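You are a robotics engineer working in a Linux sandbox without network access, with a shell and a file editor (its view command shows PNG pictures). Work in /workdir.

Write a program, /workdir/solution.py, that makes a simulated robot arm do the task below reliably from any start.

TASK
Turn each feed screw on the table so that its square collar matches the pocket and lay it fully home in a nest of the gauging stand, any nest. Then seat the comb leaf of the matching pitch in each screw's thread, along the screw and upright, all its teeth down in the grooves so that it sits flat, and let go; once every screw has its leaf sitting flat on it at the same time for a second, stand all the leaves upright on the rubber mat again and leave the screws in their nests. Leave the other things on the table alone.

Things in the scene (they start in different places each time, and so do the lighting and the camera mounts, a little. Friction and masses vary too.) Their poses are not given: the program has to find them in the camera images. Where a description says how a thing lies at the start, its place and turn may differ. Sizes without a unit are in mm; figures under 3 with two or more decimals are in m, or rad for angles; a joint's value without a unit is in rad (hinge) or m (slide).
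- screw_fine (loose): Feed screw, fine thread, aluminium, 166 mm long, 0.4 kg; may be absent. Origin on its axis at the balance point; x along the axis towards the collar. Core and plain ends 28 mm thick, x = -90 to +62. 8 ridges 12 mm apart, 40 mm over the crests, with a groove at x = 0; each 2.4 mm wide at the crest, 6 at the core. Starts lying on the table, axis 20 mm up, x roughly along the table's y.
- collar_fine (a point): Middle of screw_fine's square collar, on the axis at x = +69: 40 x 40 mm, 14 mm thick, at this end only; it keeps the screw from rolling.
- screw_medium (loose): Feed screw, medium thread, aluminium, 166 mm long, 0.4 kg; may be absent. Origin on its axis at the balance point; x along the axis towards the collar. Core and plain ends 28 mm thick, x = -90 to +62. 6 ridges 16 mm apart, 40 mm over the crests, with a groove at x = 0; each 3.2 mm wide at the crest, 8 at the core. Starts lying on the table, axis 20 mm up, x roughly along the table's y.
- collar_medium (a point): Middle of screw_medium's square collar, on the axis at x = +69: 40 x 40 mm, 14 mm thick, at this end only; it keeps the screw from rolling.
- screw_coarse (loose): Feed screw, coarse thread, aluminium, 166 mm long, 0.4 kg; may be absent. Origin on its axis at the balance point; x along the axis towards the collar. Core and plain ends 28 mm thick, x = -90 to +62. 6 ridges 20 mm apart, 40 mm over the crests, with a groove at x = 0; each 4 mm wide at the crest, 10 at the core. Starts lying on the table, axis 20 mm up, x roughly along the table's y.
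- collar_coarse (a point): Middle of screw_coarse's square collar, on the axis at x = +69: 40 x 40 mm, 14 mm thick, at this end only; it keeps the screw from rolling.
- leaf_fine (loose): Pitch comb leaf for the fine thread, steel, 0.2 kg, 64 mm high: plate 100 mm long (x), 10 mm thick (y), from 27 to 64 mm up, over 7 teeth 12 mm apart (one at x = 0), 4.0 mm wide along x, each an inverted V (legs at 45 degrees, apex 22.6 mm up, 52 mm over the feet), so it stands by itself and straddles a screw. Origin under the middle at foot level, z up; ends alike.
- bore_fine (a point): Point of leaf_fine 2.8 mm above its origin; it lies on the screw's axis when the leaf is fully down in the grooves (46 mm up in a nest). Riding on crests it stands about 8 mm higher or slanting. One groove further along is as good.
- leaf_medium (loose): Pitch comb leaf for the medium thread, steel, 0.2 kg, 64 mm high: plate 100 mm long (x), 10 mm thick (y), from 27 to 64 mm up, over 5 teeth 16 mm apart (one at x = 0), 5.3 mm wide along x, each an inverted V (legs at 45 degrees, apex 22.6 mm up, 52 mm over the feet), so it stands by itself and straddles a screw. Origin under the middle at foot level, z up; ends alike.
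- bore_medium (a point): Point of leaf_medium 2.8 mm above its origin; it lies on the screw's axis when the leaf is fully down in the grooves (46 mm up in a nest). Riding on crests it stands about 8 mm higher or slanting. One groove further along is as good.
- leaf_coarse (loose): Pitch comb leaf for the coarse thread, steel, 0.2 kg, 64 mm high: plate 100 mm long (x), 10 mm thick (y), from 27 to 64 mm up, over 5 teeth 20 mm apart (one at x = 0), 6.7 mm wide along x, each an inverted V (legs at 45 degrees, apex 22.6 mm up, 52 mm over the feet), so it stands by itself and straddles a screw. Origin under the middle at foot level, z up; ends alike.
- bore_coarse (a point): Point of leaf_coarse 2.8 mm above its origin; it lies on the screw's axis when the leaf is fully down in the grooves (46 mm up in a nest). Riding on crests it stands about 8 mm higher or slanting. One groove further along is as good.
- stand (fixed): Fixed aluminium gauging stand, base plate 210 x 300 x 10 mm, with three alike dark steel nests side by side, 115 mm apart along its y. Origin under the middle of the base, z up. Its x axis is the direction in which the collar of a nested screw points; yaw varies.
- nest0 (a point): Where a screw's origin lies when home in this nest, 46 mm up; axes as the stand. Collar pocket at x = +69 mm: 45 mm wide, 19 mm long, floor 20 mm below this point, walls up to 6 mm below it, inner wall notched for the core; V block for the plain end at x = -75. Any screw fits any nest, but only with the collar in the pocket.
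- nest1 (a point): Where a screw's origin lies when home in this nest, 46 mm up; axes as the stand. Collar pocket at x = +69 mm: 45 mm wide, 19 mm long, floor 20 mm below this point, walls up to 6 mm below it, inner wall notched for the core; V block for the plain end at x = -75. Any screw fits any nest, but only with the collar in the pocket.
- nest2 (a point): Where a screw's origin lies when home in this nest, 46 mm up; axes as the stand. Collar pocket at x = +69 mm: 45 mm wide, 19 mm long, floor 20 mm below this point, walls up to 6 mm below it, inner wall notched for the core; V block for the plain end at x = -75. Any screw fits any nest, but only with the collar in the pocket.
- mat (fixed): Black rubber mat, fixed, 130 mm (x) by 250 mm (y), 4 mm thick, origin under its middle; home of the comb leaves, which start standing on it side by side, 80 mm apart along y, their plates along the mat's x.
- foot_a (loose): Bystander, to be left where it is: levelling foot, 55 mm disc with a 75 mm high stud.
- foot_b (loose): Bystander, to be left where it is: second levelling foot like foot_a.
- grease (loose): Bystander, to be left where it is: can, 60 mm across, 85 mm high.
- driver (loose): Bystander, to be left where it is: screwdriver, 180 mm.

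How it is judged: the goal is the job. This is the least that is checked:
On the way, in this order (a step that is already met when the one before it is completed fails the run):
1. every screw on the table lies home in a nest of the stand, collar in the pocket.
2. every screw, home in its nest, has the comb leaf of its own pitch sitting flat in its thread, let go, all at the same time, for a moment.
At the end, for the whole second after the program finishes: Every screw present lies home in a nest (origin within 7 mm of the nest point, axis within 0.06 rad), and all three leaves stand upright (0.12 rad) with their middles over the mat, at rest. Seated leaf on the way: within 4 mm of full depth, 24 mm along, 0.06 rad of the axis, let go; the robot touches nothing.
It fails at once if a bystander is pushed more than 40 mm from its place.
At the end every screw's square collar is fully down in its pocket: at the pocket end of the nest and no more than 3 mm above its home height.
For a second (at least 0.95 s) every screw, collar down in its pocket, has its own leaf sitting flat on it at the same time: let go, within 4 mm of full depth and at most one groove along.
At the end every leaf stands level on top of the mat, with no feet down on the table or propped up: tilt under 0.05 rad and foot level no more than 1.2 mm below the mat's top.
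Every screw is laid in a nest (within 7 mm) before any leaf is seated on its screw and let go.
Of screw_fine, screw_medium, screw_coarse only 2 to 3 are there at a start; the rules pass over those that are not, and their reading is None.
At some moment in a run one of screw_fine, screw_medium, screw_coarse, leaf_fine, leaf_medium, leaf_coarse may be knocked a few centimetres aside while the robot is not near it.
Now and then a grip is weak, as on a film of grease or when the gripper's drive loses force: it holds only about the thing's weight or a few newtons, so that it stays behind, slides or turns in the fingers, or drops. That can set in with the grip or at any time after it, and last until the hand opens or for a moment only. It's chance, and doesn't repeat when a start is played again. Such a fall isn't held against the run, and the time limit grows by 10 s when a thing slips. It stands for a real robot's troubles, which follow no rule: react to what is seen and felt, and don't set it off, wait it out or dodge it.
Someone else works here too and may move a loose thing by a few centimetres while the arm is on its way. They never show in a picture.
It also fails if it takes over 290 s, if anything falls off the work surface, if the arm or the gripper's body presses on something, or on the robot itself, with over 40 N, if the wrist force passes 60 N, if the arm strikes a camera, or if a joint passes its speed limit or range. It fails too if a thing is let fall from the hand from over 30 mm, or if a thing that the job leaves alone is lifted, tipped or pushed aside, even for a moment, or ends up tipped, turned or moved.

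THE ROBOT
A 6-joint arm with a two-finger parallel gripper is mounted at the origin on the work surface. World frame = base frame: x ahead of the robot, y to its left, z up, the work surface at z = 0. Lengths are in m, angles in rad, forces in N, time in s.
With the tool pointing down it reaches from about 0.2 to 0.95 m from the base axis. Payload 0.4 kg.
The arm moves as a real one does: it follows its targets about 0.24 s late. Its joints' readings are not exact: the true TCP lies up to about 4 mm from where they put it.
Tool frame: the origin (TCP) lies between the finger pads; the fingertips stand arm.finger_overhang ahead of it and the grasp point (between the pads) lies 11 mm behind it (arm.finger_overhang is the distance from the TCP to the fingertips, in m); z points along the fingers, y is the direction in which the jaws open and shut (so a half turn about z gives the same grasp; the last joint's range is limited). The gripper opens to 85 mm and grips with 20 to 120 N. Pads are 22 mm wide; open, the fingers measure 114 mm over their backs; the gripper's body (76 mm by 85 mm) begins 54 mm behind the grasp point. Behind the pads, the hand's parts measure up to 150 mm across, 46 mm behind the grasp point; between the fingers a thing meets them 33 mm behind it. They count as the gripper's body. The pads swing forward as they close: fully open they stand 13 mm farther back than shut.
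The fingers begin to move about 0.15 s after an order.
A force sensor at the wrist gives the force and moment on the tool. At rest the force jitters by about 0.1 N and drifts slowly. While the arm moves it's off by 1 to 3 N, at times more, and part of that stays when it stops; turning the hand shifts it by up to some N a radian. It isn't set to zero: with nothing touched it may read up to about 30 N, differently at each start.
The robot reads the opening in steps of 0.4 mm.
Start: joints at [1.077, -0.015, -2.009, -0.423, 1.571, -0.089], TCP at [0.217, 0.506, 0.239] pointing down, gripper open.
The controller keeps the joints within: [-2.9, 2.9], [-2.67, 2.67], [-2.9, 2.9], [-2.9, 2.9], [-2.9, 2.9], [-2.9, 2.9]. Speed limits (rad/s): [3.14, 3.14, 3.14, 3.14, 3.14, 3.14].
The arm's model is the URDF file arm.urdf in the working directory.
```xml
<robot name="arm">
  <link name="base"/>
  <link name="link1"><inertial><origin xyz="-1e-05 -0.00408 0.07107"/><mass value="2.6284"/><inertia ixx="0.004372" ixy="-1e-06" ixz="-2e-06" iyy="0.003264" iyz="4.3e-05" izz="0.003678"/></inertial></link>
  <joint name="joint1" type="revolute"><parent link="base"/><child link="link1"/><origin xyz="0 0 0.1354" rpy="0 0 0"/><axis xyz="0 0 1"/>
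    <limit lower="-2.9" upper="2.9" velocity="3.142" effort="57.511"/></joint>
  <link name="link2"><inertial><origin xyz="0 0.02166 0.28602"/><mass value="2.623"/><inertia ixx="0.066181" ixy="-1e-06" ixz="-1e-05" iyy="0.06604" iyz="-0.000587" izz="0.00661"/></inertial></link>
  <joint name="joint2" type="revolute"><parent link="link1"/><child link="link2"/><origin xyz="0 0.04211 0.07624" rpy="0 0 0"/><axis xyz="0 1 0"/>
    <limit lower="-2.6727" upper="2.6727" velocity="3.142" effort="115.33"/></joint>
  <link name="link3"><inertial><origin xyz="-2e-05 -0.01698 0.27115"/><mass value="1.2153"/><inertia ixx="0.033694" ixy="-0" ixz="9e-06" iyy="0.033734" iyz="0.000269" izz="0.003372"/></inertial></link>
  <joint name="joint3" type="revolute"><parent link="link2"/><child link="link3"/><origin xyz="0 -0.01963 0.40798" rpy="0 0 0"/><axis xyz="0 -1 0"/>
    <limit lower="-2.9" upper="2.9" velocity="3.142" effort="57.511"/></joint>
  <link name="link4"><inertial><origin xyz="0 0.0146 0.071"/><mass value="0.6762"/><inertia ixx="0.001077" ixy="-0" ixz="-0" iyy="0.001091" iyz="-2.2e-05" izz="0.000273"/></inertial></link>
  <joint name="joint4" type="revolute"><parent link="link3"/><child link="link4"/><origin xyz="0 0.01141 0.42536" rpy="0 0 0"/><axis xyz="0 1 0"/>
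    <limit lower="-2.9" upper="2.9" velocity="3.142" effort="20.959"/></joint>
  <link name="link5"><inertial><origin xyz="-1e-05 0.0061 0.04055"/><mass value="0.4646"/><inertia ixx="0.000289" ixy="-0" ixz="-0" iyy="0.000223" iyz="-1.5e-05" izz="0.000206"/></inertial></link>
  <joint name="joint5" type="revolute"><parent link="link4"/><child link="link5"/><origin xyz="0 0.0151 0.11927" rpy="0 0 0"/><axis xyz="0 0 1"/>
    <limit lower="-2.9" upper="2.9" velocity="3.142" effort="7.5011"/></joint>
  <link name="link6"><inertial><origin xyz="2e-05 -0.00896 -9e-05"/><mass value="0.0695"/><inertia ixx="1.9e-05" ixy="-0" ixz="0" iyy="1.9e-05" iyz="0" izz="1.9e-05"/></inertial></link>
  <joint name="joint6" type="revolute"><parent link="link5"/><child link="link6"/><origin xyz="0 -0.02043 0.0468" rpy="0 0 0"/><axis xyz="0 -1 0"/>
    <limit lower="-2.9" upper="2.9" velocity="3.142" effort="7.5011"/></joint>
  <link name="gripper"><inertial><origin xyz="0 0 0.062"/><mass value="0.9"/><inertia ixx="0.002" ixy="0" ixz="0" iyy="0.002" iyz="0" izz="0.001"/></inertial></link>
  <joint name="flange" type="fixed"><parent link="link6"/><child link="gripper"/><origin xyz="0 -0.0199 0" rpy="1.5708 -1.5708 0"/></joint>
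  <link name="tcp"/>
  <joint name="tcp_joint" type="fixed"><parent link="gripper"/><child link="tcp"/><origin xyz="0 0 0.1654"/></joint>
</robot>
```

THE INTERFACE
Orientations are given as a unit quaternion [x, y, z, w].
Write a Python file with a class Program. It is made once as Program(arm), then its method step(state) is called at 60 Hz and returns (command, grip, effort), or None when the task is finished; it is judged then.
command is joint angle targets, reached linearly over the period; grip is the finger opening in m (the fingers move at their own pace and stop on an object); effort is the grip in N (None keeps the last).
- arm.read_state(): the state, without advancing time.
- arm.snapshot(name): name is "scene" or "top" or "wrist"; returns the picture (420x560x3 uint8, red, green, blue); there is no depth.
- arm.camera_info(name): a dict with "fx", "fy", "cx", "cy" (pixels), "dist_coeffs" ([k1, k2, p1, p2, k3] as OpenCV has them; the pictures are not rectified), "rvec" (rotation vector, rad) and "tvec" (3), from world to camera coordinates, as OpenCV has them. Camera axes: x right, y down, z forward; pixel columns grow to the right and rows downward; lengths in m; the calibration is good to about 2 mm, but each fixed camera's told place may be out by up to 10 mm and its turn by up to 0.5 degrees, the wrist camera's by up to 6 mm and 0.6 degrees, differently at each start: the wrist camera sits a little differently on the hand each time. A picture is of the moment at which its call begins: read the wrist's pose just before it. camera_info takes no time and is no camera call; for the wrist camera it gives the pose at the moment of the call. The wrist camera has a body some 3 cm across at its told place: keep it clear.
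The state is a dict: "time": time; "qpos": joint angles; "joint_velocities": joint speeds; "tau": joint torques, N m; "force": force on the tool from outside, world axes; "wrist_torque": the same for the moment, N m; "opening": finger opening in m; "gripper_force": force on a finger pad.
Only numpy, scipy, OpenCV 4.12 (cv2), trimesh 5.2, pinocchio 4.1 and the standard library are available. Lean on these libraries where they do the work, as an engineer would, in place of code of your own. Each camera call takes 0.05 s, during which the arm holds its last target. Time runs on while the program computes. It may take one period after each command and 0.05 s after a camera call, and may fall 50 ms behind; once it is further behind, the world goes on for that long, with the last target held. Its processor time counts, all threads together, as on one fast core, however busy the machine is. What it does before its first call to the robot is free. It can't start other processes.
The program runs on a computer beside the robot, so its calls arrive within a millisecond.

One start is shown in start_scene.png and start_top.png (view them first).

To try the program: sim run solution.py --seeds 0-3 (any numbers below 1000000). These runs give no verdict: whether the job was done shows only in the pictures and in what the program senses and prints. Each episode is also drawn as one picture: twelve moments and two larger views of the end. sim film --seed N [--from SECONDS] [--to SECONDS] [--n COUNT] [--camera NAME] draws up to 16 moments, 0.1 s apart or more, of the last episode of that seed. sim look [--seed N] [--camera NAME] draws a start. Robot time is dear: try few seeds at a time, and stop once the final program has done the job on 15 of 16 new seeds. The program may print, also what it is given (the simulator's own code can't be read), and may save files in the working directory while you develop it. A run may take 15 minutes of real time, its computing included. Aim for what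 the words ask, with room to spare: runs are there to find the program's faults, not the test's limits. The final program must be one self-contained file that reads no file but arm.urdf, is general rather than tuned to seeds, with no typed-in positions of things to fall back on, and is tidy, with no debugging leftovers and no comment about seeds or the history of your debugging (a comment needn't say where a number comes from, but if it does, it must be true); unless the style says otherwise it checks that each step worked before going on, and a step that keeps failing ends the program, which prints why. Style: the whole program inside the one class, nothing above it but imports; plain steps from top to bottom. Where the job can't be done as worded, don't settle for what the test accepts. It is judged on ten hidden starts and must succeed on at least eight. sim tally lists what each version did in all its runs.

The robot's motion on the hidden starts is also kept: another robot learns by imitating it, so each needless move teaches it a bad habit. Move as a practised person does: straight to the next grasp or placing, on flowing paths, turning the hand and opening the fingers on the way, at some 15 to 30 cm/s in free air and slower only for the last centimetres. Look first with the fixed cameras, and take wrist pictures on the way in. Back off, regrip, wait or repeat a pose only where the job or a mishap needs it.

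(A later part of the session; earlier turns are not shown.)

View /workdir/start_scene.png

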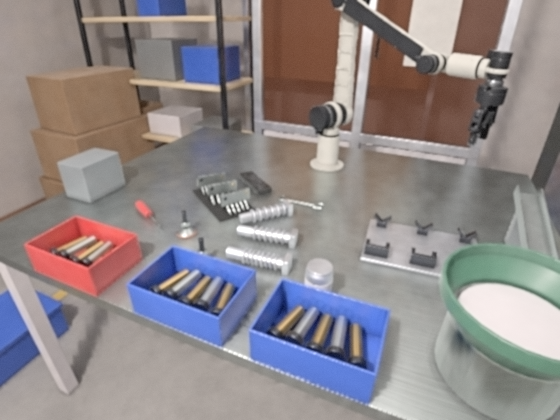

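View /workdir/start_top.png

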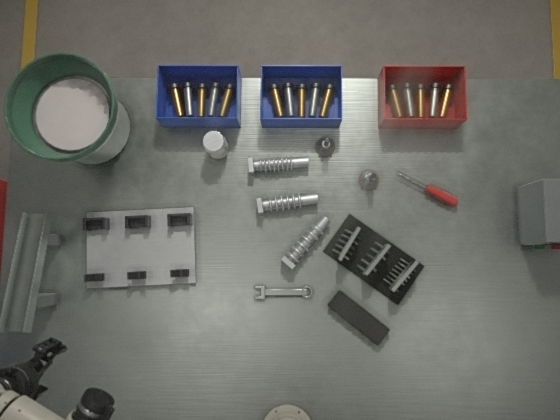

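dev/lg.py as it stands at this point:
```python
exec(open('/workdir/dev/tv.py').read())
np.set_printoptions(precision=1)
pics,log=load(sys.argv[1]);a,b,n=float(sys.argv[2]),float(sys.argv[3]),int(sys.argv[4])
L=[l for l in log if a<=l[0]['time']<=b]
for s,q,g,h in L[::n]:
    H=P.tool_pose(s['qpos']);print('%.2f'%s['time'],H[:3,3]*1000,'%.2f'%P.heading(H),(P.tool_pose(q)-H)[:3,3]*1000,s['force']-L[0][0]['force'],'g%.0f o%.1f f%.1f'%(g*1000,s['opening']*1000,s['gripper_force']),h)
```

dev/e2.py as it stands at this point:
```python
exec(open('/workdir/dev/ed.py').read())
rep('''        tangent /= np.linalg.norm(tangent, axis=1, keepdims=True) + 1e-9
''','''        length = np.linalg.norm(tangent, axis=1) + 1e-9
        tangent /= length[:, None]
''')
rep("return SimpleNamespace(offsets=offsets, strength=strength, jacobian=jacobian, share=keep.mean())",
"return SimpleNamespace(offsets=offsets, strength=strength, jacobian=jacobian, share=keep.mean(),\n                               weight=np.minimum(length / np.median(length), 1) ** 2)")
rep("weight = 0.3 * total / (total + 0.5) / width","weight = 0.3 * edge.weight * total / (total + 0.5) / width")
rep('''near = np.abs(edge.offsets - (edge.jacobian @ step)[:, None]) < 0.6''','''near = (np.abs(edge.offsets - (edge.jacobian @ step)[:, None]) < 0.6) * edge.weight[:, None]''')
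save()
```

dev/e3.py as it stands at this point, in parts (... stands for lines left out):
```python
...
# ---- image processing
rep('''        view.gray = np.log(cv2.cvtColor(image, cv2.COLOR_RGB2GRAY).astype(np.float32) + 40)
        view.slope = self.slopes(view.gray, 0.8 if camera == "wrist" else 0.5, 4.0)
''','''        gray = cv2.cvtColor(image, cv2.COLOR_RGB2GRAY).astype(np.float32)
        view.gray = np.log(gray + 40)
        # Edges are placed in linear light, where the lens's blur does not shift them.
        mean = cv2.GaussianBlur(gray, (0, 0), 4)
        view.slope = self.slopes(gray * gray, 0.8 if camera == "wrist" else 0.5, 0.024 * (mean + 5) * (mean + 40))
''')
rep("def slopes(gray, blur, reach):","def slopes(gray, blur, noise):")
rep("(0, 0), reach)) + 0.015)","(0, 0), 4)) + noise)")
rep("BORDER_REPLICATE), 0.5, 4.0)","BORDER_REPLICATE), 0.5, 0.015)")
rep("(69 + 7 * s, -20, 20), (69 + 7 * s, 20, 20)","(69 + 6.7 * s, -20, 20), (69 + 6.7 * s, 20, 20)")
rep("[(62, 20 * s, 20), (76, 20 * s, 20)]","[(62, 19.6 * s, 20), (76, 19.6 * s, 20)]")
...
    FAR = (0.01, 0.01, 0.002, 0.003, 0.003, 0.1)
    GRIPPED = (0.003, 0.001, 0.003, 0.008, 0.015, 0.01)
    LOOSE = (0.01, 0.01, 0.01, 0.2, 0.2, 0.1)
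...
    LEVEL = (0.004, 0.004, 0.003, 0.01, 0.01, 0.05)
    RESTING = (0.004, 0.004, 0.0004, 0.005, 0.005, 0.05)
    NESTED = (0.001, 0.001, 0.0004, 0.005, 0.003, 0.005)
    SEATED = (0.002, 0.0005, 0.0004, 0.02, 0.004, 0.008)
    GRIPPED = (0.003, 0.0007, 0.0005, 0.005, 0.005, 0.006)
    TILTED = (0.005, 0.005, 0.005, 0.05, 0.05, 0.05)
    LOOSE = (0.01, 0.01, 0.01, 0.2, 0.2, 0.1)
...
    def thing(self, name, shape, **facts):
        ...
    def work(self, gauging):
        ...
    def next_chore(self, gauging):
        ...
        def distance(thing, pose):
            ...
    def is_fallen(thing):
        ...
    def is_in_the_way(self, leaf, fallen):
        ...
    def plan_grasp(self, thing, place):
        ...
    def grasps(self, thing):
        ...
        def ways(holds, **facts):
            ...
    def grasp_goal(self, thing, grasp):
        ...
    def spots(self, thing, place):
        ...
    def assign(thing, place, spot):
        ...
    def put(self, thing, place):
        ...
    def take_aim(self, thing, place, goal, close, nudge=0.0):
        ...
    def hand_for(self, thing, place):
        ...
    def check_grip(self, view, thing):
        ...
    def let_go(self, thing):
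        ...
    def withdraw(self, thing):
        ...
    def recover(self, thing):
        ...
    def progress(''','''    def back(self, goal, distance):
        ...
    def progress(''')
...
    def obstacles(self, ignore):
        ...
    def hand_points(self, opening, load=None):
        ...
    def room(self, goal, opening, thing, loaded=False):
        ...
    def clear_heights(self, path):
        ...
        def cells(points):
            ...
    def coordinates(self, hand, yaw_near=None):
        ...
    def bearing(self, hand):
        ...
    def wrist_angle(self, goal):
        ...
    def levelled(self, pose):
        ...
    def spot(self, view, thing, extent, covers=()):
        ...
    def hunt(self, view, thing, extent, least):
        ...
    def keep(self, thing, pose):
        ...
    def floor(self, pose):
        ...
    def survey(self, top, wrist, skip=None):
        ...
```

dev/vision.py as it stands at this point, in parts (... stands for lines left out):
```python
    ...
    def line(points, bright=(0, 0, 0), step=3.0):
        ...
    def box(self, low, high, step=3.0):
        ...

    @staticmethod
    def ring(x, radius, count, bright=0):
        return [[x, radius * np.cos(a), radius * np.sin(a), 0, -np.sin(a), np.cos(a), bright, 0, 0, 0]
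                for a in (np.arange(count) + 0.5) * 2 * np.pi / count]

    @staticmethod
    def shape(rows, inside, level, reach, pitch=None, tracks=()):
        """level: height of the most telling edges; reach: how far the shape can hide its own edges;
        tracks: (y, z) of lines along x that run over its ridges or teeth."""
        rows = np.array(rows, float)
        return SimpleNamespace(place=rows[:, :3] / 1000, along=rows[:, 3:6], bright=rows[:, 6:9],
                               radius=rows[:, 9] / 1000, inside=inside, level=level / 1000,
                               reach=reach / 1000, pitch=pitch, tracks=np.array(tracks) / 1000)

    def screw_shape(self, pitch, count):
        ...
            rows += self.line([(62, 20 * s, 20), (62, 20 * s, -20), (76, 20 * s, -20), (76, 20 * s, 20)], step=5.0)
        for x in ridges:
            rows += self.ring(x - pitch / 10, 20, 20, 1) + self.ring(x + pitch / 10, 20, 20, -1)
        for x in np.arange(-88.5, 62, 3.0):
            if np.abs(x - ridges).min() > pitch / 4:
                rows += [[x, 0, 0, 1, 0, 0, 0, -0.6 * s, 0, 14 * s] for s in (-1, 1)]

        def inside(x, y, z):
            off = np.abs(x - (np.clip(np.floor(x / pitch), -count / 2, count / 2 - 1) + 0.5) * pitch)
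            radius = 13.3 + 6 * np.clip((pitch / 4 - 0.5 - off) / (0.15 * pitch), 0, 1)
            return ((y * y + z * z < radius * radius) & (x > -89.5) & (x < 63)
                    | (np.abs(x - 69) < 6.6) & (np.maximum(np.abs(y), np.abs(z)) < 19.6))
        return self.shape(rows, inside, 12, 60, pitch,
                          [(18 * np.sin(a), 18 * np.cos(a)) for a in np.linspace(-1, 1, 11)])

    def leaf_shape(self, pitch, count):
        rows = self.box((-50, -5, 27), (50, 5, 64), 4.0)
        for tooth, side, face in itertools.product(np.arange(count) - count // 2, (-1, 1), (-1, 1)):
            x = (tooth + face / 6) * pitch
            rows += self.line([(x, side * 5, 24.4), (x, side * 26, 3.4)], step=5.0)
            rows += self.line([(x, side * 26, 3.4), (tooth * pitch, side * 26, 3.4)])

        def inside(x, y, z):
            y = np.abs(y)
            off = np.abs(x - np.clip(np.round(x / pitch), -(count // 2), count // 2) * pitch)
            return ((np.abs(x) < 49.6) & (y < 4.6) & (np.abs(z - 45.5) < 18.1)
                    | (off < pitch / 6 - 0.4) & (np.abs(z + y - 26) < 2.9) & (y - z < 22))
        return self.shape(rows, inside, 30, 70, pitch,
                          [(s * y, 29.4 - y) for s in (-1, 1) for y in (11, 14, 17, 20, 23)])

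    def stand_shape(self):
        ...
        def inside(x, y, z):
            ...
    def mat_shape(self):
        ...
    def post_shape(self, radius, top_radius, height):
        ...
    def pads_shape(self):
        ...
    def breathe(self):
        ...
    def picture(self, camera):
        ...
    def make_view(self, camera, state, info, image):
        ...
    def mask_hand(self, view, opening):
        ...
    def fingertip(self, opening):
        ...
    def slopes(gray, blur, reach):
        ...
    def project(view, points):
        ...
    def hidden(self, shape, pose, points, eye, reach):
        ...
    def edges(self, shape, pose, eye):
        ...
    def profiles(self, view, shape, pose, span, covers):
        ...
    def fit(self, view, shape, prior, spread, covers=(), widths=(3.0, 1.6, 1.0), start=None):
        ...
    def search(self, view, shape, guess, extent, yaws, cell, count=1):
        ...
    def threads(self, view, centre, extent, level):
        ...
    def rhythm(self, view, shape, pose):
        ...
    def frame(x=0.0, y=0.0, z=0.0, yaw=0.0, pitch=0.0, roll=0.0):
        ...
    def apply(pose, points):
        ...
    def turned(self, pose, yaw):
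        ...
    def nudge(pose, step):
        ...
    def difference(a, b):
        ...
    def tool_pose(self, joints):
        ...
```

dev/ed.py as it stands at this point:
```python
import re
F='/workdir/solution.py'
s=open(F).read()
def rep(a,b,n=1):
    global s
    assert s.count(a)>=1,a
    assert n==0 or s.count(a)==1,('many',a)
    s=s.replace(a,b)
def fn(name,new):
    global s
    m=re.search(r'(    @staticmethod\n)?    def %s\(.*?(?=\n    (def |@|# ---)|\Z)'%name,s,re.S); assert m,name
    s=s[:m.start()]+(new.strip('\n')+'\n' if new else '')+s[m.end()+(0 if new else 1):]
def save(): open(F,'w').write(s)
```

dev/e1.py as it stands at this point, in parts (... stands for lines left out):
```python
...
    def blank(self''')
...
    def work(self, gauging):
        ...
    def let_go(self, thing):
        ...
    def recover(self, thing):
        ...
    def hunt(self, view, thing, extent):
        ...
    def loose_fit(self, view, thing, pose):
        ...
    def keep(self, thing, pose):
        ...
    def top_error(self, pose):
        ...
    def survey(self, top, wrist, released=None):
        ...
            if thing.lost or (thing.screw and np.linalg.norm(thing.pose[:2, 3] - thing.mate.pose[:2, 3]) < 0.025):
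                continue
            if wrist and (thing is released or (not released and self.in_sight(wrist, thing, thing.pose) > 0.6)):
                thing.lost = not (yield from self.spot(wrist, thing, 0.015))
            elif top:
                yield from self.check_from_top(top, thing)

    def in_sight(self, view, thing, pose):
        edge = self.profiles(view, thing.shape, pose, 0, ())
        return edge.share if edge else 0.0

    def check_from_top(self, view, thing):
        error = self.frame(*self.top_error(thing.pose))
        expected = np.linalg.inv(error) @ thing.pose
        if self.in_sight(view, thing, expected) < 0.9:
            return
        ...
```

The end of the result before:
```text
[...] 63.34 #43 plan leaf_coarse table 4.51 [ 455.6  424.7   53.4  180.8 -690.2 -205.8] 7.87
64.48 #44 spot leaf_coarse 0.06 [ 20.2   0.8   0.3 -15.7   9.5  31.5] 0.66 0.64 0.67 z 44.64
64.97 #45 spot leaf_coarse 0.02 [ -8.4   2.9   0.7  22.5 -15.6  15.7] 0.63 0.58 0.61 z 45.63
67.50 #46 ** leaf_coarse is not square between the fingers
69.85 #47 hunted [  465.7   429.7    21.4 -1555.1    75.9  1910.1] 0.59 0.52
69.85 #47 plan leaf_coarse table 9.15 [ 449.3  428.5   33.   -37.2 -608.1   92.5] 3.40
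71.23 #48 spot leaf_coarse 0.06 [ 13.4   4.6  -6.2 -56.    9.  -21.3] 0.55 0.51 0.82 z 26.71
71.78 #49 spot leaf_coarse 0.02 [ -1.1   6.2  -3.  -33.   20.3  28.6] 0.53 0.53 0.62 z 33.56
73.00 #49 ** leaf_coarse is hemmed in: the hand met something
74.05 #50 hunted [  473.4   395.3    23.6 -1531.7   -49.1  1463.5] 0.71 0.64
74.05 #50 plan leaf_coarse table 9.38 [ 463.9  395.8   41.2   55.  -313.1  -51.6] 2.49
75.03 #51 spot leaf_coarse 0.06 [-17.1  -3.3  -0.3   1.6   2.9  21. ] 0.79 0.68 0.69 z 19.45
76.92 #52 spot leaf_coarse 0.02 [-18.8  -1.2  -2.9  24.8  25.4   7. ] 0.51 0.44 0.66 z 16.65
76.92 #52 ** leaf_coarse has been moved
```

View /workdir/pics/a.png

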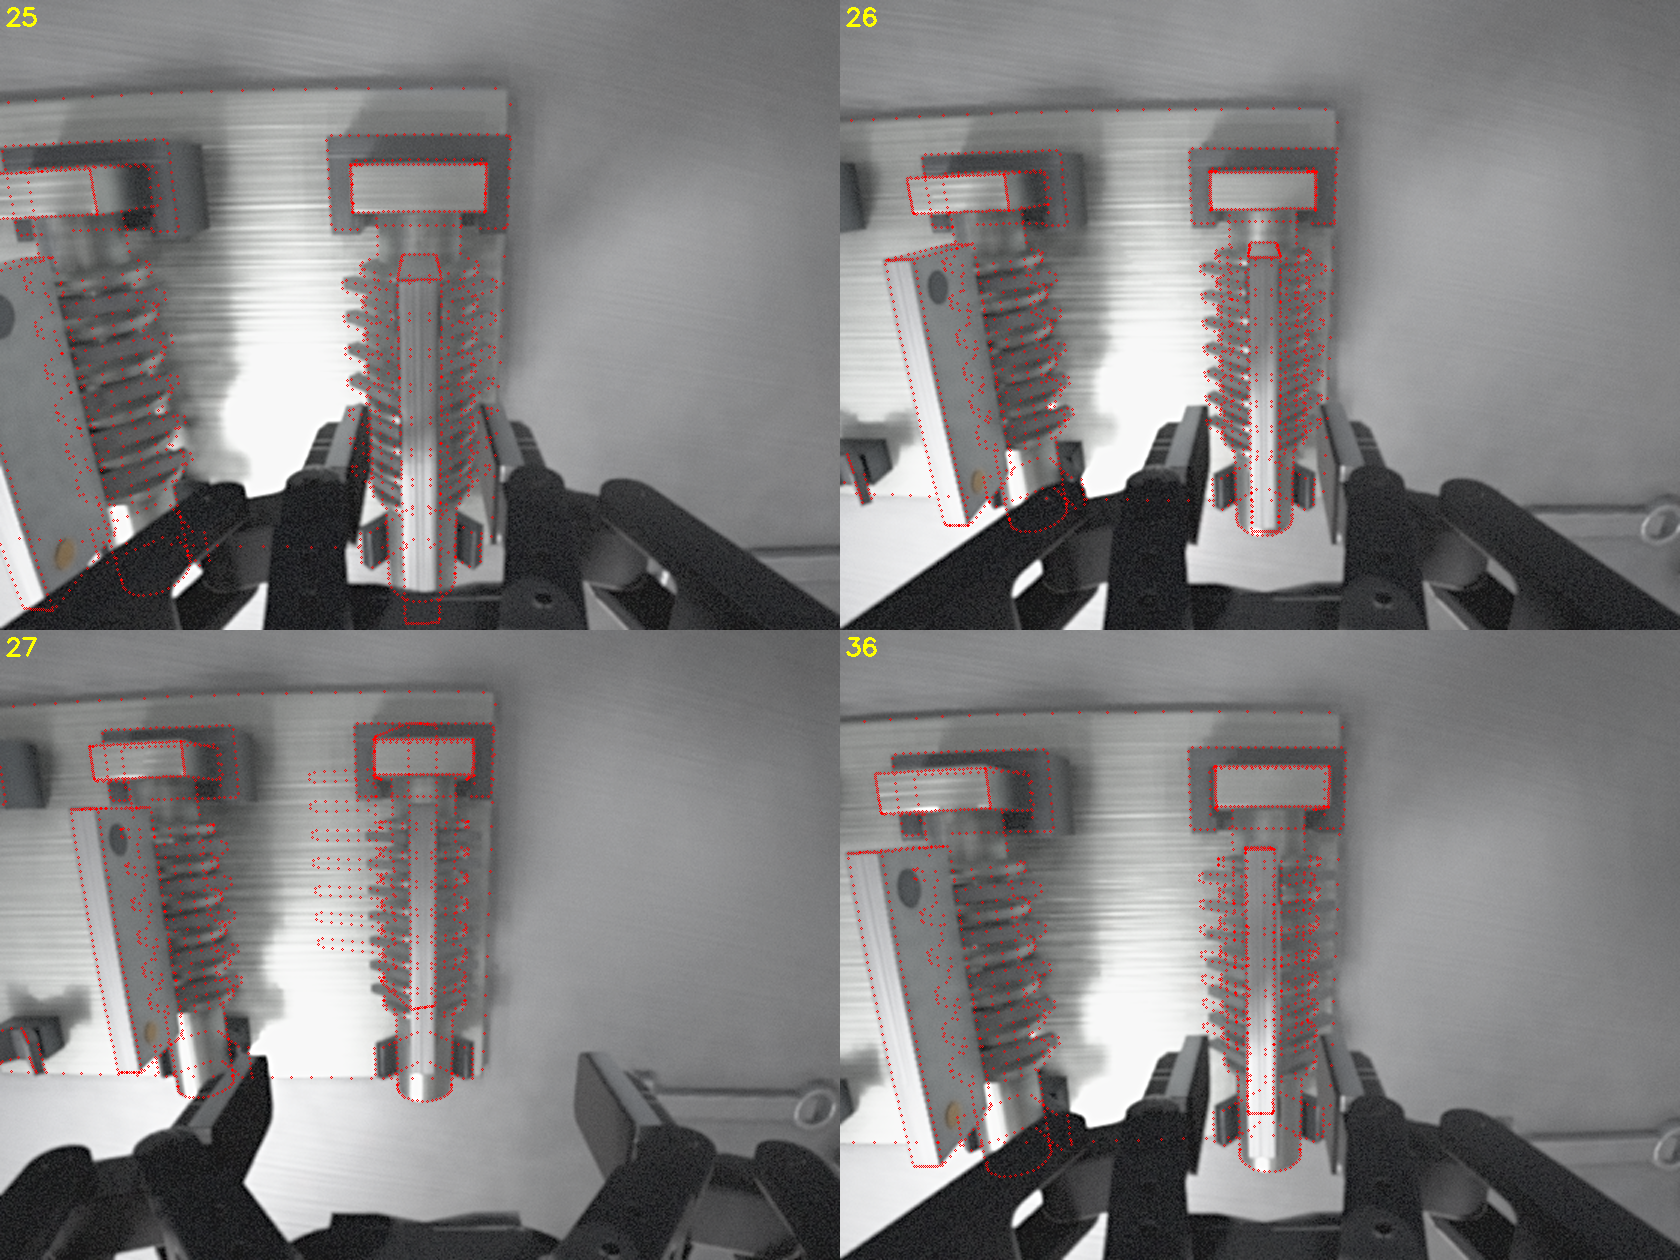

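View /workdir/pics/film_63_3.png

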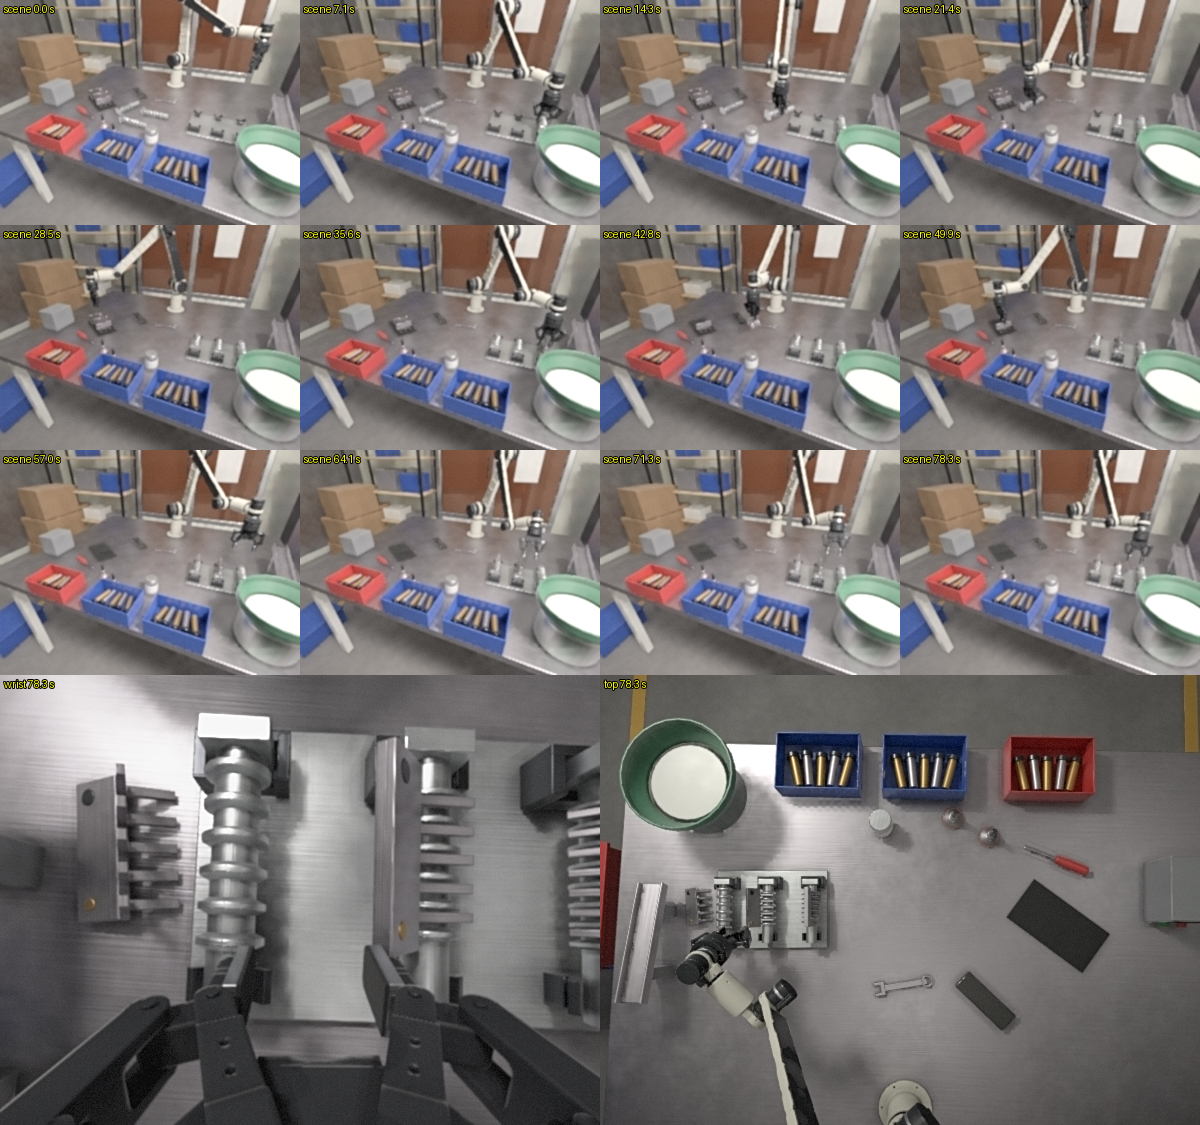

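```bash
cd /workdir; cp data/run1.pkl data/run1001.pkl; cp data/run3.pkl data/run1003.pkl; cat > dev/t9.py <<'E'
exec(open('/workdir/dev/tv.py').read())
rows=[]
for x in np.arange(-44,45,3.): rows+=[[x,y,64,0,1,0,0,0,0,0] for y in(-2,2)]+[[x,s*5,z,0,0,1,0,0,0,0] for s in(-1,1) for z in (33,43)]
D=[]
for seed,tmax in ((1001,41),(2,33),(1003,58),(4,99)):
  pics,log=load(seed);seated={}
  for k,p in enumerate(pics[:-1]):
    if p['cam']!='wrist' or k<5 or p['state']['time']>tmax: continue
    v=V(p);N=pics[k+1]['poses']
    for sn in [n for n in N if n[:3]=='scr']:
        ln='leaf'+sn[5:];S=N[sn]
        if S[2,3]<.035 or p['held']: continue
        seat=P.frame(*S[:3,3],P.heading(S))@P.frame(z=-.0028);sh=T[ln].shape
        if P.in_sight(v,T[ln],seat)<.55: continue
        on=np.linalg.norm((p['poses'][ln]-S)[:2,3])<.06 and not(seed==1003 and 'coarse' in ln and p['state']['time']>37)
        D.append((seed,k,ln,on,v,seat))
def sl(v,fl,blur):
    gray=cv2.cvtColor(v.image,cv2.COLOR_RGB2GRAY).astype('f4');mean=cv2.GaussianBlur(gray,(0,0),4)
    v.slope=P.slopes(gray*gray,blur,fl*(mean+5)*(mean+40))
for fl,blur in ((.024,.8),(.012,.8),(.006,.8),(.012,1.1),(.006,1.1)):
    R=[]
    for seed,k,ln,on,v,seat in D:
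        sl(v,fl,blur);sh=T[ln].shape;r=run(P.fit(v,sh,seat,P.SEATED))
        e=P.profiles(v,P.shape(rows,sh.inside,30,70),r.pose,1,());e2=P.profiles(v,sh,r.pose,.5,())
        R.append((on,r.score,e.strength.mean(),r.score-e.strength.mean(),np.average(np.minimum(e2.strength.mean(1),.6),weights=e2.weight)))
    R=np.array(R);print(fl,blur,len(R))
    for o in (1,0): print('  ',o,np.percentile(R[R[:,0]==o,1:],[0,10,50,90,100],axis=0).T.round(2).tolist())
ims=[V(load(1003)[0][k]).image[:,:,::-1] for k in (36,38,39,40,44,47)];mont(ims,3)
E
python3 dev/t9.py
```

View /workdir/pics/a.png

```text
0.024 0.8 48
   1 [[0.36, 0.45, 0.58, 0.74, 0.8], [0.01, 0.02, 0.05, 0.5, 0.68], [-0.09, 0.1, 0.48, 0.71, 0.76], [0.26, 0.32, 0.4, 0.45, 0.48]]
   0 [[0.18, 0.19, 0.27, 0.34, 0.38], [0.13, 0.14, 0.24, 0.31, 0.37], [-0.13, -0.02, 0.02, 0.14, 0.15], [0.15, 0.16, 0.21, 0.26, 0.27]]
0.012 0.8 48
   1 [[0.41, 0.51, 0.67, 0.83, 0.87], [0.01, 0.03, 0.06, 0.55, 0.72], [-0.09, 0.12, 0.53, 0.79, 0.83], [0.28, 0.34, 0.41, 0.47, 0.49]]
   0 [[0.19, 0.22, 0.3, 0.38, 0.43], [0.15, 0.16, 0.27, 0.35, 0.41], [-0.14, -0.02, 0.02, 0.13, 0.18], [0.17, 0.18, 0.22, 0.28, 0.29]]
0.006 0.8 48
   1 [[0.43, 0.56, 0.7, 0.88, 0.92], [0.02, 0.04, 0.06, 0.57, 0.75], [-0.07, 0.13, 0.55, 0.83, 0.88], [0.28, 0.35, 0.42, 0.48, 0.5]]
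   0 [[0.22, 0.24, 0.33, 0.4, 0.46], [0.16, 0.18, 0.29, 0.37, 0.43], [-0.13, -0.01, 0.03, 0.15, 0.19], [0.19, 0.19, 0.23, 0.28, 0.3]]
0.012 1.1 48
   1 [[0.38, 0.5, 0.64, 0.81, 0.86], [0.02, 0.02, 0.06, 0.56, 0.73], [-0.09, 0.11, 0.52, 0.78, 0.81], [0.27, 0.34, 0.41, 0.47, 0.48]]
   0 [[0.19, 0.22, 0.3, 0.38, 0.42], [0.12, 0.16, 0.26, 0.37, 0.39], [-0.12, -0.03, 0.03, 0.13, 0.17], [0.17, 0.18, 0.22, 0.28, 0.29]]
0.006 1.1 48
   1 [[0.41, 0.55, 0.69, 0.87, 0.9], [0.02, 0.03, 0.07, 0.59, 0.76], [-0.07, 0.12, 0.55, 0.83, 0.86], [0.28, 0.35, 0.42, 0.48, 0.49]]
   0 [[0.22, 0.25, 0.32, 0.41, 0.45], [0.15, 0.16, 0.28, 0.4, 0.41], [-0.11, -0.03, 0.04, 0.19, 0.21], [0.19, 0.2, 0.23, 0.29, 0.3]]
```

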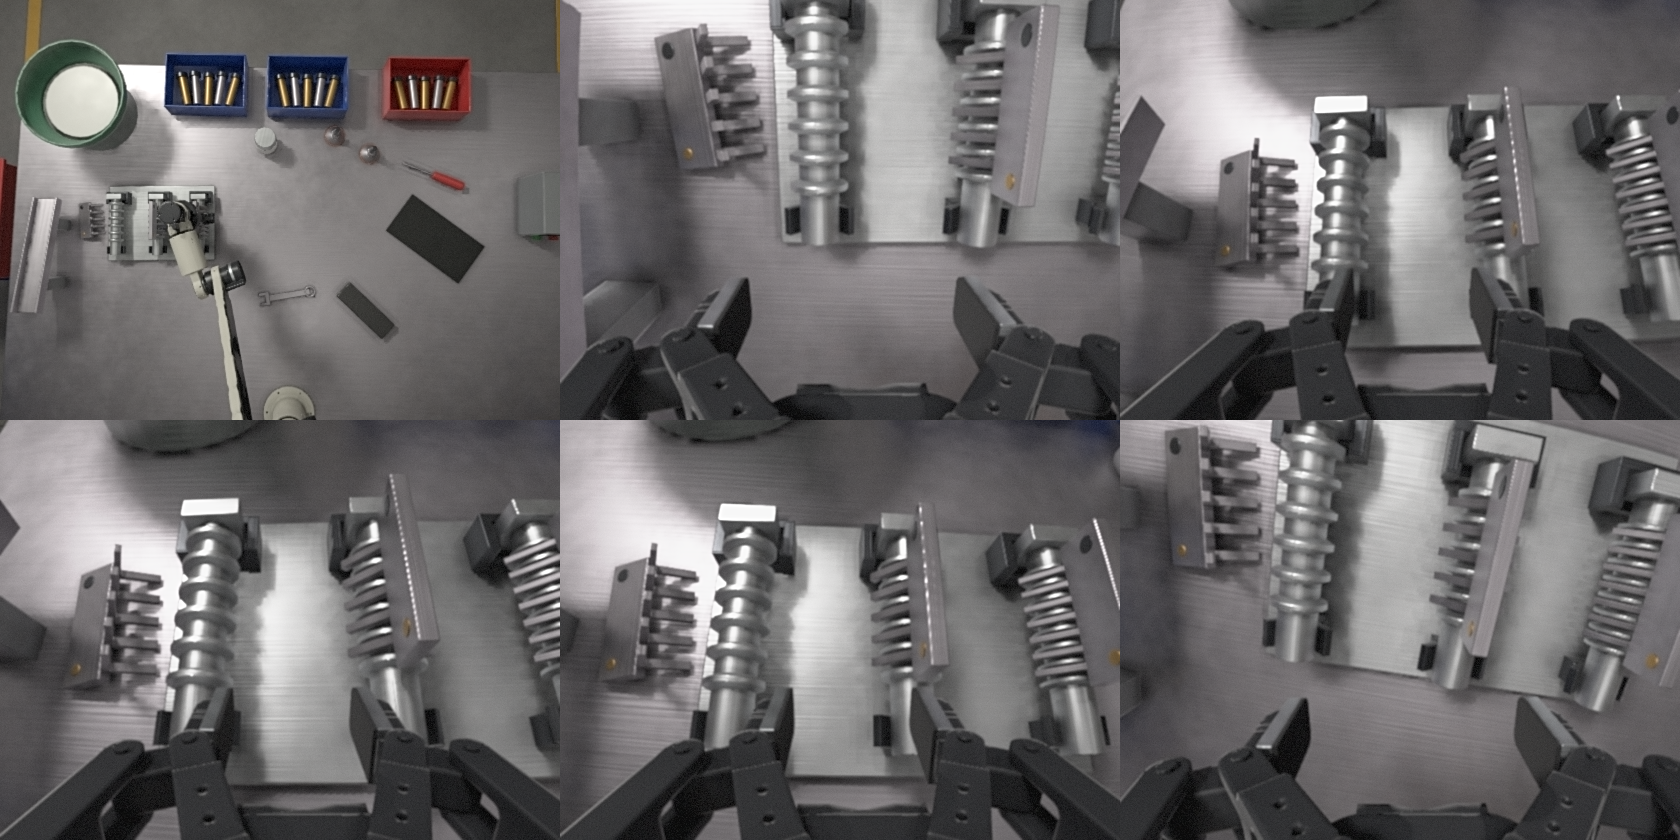

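```bash
cd /workdir; cat > dev/e5.py <<'E'
exec(open('/workdir/dev/ed.py').read())
rep("0.024 * (mean + 5)","0.013 * (mean + 5)")
rep("def shape(rows, inside, level, reach, pitch=None, tracks=()):","def shape(rows, inside, level, reach, pitch=None, tracks=(), plain=None):")
rep("over its ridges or teeth.\"\"\"","over its ridges or teeth; plain: points on\n        faces that show no change along x.\"\"\"")
rep("tracks=np.array(tracks) / 1000)","tracks=np.array(tracks) / 1000,\n                               plain=plain)")
rep("for y in (11, 14, 17, 20, 23)])","for y in (11, 14, 17, 20, 23)], plain / 1000)")
rep('''        def inside(x, y, z):
            y = np.abs(y)
''','''        plain = np.array([(x, y, z) for x in np.arange(-45, 46, 2.5)
                          for y, z in ((-2, 64), (2, 64), (-5, 33), (-5, 43), (5, 33), (5, 43))])

        def inside(x, y, z):
            y = np.abs(y)
''')
fn('fit','''
    def fit(self, views, shape, prior, spread, covers=(), widths=(3.5, 2.0, 1.2, 1.0), start=None):
        """Pull the shape's edges onto those in the pictures. spread is the uncertainty of the prior
        pose along and about its own axes. The result's score is the mean edge strength reached, less
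        any edges across faces that should be plain, and its share is how much of it was in sight."""
        pose = prior if start is None else start
        stiffness = 1 / np.square(spread)
        for width in widths:
            yield from self.breathe()
            offsets = np.arange(-3 * width - 2, 3 * width + 2.25, 0.5)
            seen = [self.profiles(view, shape, pose, offsets, covers) for view in views]
            strength, jacobian, size, visible = (np.concatenate(column) for column in zip(*seen))
            if len(strength) < 20:
                return SimpleNamespace(pose=prior, score=0.0, share=0.0)
            away, step, power = self.difference(prior, pose), np.zeros(6), strength ** 3
            for _ in range(6):
                miss = offsets - (jacobian @ step)[:, None]
                pull = power * np.exp(-0.5 * (miss / width) ** 2)
                total = pull.sum(1) + 1e-9
                weighted = jacobian.T * (0.3 * size * total / (total + 0.5) / width)
                step += np.linalg.solve(weighted @ jacobian + np.diag(stiffness),
                                        weighted @ ((pull * miss).sum(1) / total) - stiffness * (away + step))
            pose = self.nudge(pose, step)
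        near = (np.abs(offsets - (jacobian @ step)[:, None]) < 0.6) * size[:, None]
        score = (np.minimum(strength, 1.2) * near).sum() / max(near.sum(), 1)
        if shape.plain is not None:
            score -= np.mean([self.clutter(view, shape, pose) for view in views])
        return SimpleNamespace(pose=pose, score=score, share=visible.mean())

    def clutter(self, view, shape, pose):
        """The mean edge strength across the shape's plain faces."""
        points = self.apply(pose, shape.plain)
        points = points[~self.hidden(shape, pose, points, view.eye[:3, 3], 0.012)]
        points = points[self.is_free(view, self.project(view, points))]
        if not len(points):
            return 0.0
        pixel = self.project(view, points)
        along = self.project(view, points + 1e-4 * pose[:3, 0]) - pixel
        slope = cv2.remap(view.slope, pixel[None].astype(np.float32), None, cv2.INTER_LINEAR)[0]
        return np.mean(np.abs((slope * along).sum(1)) / np.linalg.norm(along, axis=1))
''')
fn('profiles','''
    @staticmethod
    def is_free(view, pixel):
        free = ((pixel > 3) & (pixel < np.array(view.free.shape[::-1]) - 4)).all(1)
        free[free] = view.free[tuple(pixel[free, ::-1].astype(int).T)] > 0
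        return free

    def profiles(self, view, shape, pose, offsets, covers):
        """For each edge piece in sight: the edge strength at these pixel offsets across it, how far it
        moves across for a shift or turn of the shape, and its size. Last, which pieces are in sight."""
        eye = view.eye[:3, 3]
        place, along, bright = self.edges(shape, pose, eye)
        pixel = self.project(view, place)
        visible = self.is_free(view, pixel)
        for cover, where in covers:
            visible[visible] = ~self.hidden(cover, where, place[visible], eye, 0.1)
        if not visible.any():
            return np.zeros((0, len(offsets))), np.zeros((0, 6)), np.zeros(0), visible
        place, along, bright, pixel = place[visible], along[visible], bright[visible], pixel[visible]
        flow = (self.project(view, place[:, None] + 1e-5 * np.eye(3)) - pixel[:, None]) / 1e-5
        tangent = np.einsum("nk,nki->ni", along, flow)
        length = np.linalg.norm(tangent, axis=1) + 1e-9
        tangent /= length[:, None]
        normal = tangent[:, ::-1] * (1, -1)
        across = np.einsum("nki,ni->nk", flow, normal)
        jacobian = np.hstack([across @ pose[:3, :3], np.cross(place - pose[:3, 3], across) @ pose[:3, :3]])
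        grid = (pixel[:, None] + offsets[:, None] * normal[:, None]).astype(np.float32)
        slope = cv2.remap(view.slope, grid, None, cv2.INTER_LINEAR)
        rise, stray = (np.einsum("nli,ni->nl", slope, axis) for axis in (normal, tangent))
        wrong_way = (across * bright).sum(1, keepdims=True) * rise < 0
        strength = np.abs(rise) * (1 - wrong_way * np.linalg.norm(bright, axis=1, keepdims=True))
        size = np.minimum(length / np.median(length), 1) ** 2
        return np.maximum(strength - 0.7 * np.abs(stray), 0), jacobian, size, visible
''')
fn('in_sight','''
    def in_sight(self, view, thing, pose):
        return self.is_free(view, self.project(view, self.edges(thing.shape, pose, view.eye[:3, 3])[0])).mean()
''')
s=re.sub(r"self\.fit\((view|top), ",r"self.fit([\1], ",s)
fn('hunt','''
    def hunt(self, views, thing, extent):
        """Find the thing in wrist pictures, however it has come to lie. Returns the best fit or None."""
        views = [self.without_others(view, thing) for view in views]
        x, y = thing.pose[:2, 3]
        lies = ([(z, 0) for z in (0.02, 0.032, 0.046, 0.06)] if thing.screw else
                [(0.005, 0), (0.031, 1.9), (0.035, 1.45), (0.035, 1.0), (0.03, 0.5)])
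        fits = []
        for z, roll in lies:
            guess = self.frame(x, y, self.floor(thing.pose) + z, roll=roll)
            yaws = np.arange(0, 2 * np.pi if thing.screw or roll else np.pi, 0.08)
            for option in (yield from self.search(views[-1], thing.shape, guess, (extent, extent), yaws, 0.002, 4)):
                found = yield from self.fit(views, thing.shape, option.pose, self.LEVEL, widths=(5.0, 3.5, 2.0, 1.2))
                fits.append((self.merit(views, thing, found), found, self.LEVEL))
                self.debug("hunt", z, roll, option.score, 1000 * self.coordinates(found.pose @ self.DOWN), found.score, found.share, fits[-1][0])
            if max(merit for merit, _, _ in fits) > 0.65:
                break
        fits.sort(key=lambda entry: -entry[0])
        for (_, found, _), (pitch, roll) in itertools.product(fits[:3], ((0, 0), (0.15, 0), (-0.15, 0), (0, 0.25), (0, -0.25))):
            start = found.pose @ self.frame(pitch=pitch, roll=roll * (2 if thing.screw else 1))
            found = yield from self.fit(views, thing.shape, start, self.LOOSE, widths=(7.0, 5.0, 3.5, 2.0, 1.2, 1.0))
            fits.append((0.92 * self.merit(views, thing, found), found, self.TILTED))
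        merit, found, spread = max(fits, key=lambda entry: entry[0])
        self.debug("hunted", 1000 * self.coordinates(found.pose @ self.DOWN), found.score, found.share, merit)
        if thing.screw:
            roll = self.coordinates(found.pose @ self.DOWN)[5]
            found.pose = found.pose @ self.frame(roll=-np.pi / 2 * round(roll / (np.pi / 2)))
        return SimpleNamespace(pose=found.pose, merit=merit, spread=self.TILTED if found.pose[2, 2] < 0.99 else spread)

    def without_others(self, view, thing):
        """The picture with the other known things left out, so that their edges mislead no fit."""
        view = SimpleNamespace(**{**vars(view), "free": view.free.copy()})
        for other in self.screws + self.leaves:
            if other is not thing and not other.lost:
                self.blank(view, self.apply(other.pose, other.shape.place))
        for y, x in itertools.product(self.NESTS, ((54, 88), (-86, -64))):
            if not thing.screw:
                corners = np.array(list(itertools.product(x, (y - 31, y + 31), (10, 42)))) / 1000
                self.blank(view, self.apply(self.stand.pose, corners))
        return view

    def merit(self, views, thing, found):
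        """A fit's score, cut where little was in sight or the thing would sink into the table."""
        lowest = self.apply(found.pose, thing.shape.place)[:, 2].min() - self.floor(found.pose)
        rhythm = min(self.rhythm(views[-1], thing.shape, found.pose) / 0.35, 1) if thing.screw else 1
        return found.score * min(found.share / 0.8, 1) * rhythm * (lowest > -0.005)
''')
save()
E
python3 dev/e5.py; cat > dev/t9.py <<'E'
exec(open('/workdir/dev/tv.py').read())
R=[]
for seed,tmax in ((1001,41),(2,33),(1003,58),(4,99)):
  pics,log=load(seed)
  for k,p in enumerate(pics[:-1]):
    if p['cam']!='wrist' or k<5 or p['state']['time']>tmax: continue
    v=V(p);N=pics[k+1]['poses']
    for sn in [n for n in N if n[:3]=='scr']:
        ln='leaf'+sn[5:];S=N[sn]
        if S[2,3]<.035 or p['held']: continue
        seat=P.frame(*S[:3,3],P.heading(S))@P.frame(z=-.0028);sh=T[ln].shape
        if P.in_sight(v,T[ln],seat)<.55: continue
        on=np.linalg.norm((p['poses'][ln]-S)[:2,3])<.06 and not(seed==1003 and 'coarse' in ln and p['state']['time']>37)
        r=run(P.fit([v],sh,seat,P.SEATED));R.append((on,r.score,P.clutter(v,sh,r.pose)))
R=np.array(R)
for o in (1,0): print('  ',o,np.percentile(R[R[:,0]==o,1:],[0,10,50,90,100],axis=0).T.round(2).tolist())
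pics,log=load(1003)
for n,p in pics[36]['poses'].items(): T[n].pose=p;T[n].near=True
th=T['leaf_coarse'];ims=[]
for ks in ((38,),(39,),(47,),(38,39),(39,47),(44,38)):
    P.debug=lambda *a:print(*[np.round(x,2) if not isinstance(x,str) else x for x in a]) if a[0]=='hunted' or a[-1]>.35 else 0
    vs=[V(pics[k]) for k in ks];t=time.process_time();r=run(P.hunt(vs,th,.14));print(ks,time.process_time()-t)
    ims.append(draw(P.without_others(vs[-1],th),[(th.shape,r.pose)],2,True)[:600,:500])
mont(ims,3)
E
python3 dev/t9.py
```

View /workdir/pics/a.png

```text
   1 [[0.16, 0.33, 0.51, 0.6, 0.64], [0.06, 0.08, 0.11, 0.17, 0.22]]
   0 [[-0.32, -0.22, -0.16, -0.02, 0.02], [0.28, 0.36, 0.41, 0.5, 0.51]]
hunt 0.03 1.9 0.25 [ 521.45  543.78   34.49 3329.19  -89.36 1906.53] 0.46 1.0 0.46
hunted [ 519.3   548.04   29.14 3274.67  -14.37 1956.99] 0.56 1.0 0.52
(38,) 1.459038204
hunted [ 462.65  386.58   61.03 3208.66  -41.94 1409.  ] 0.39 0.72 0.32
(39,) 1.0078283030000001
hunt 0.03 1.9 0.32 [ 519.55  544.91   30.83 3278.96   -3.62 1908.67] 0.55 1.0 0.55
hunted [ 519.55  544.91   30.83 3278.96   -3.62 1908.67] 0.55 1.0 0.55
(47,) 1.2176029790000005
hunted [ 453.04  479.93   24.29   77.11   -6.16 1897.58] 0.14 0.82 0.14
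(38, 39) 1.5480609799999998
hunt 0.03 1.9 0.32 [ 519.6   546.24   29.14 3276.03   -7.94 1908.96] 0.47 1.0 0.47
hunted [ 519.6   546.24   29.14 3276.03   -7.94 1908.96] 0.47 1.0 0.47
(39, 47) 1.7401360379999993
hunt 0.03 1.9 0.25 [ 521.11  545.82   30.47 3311.61  -63.75 1907.62] 0.47 1.0 0.47
hunted [ 521.11  545.82   30.47 3311.61  -63.75 1907.62] 0.47 1.0 0.47
(44, 38) 1.5869279439999993
```

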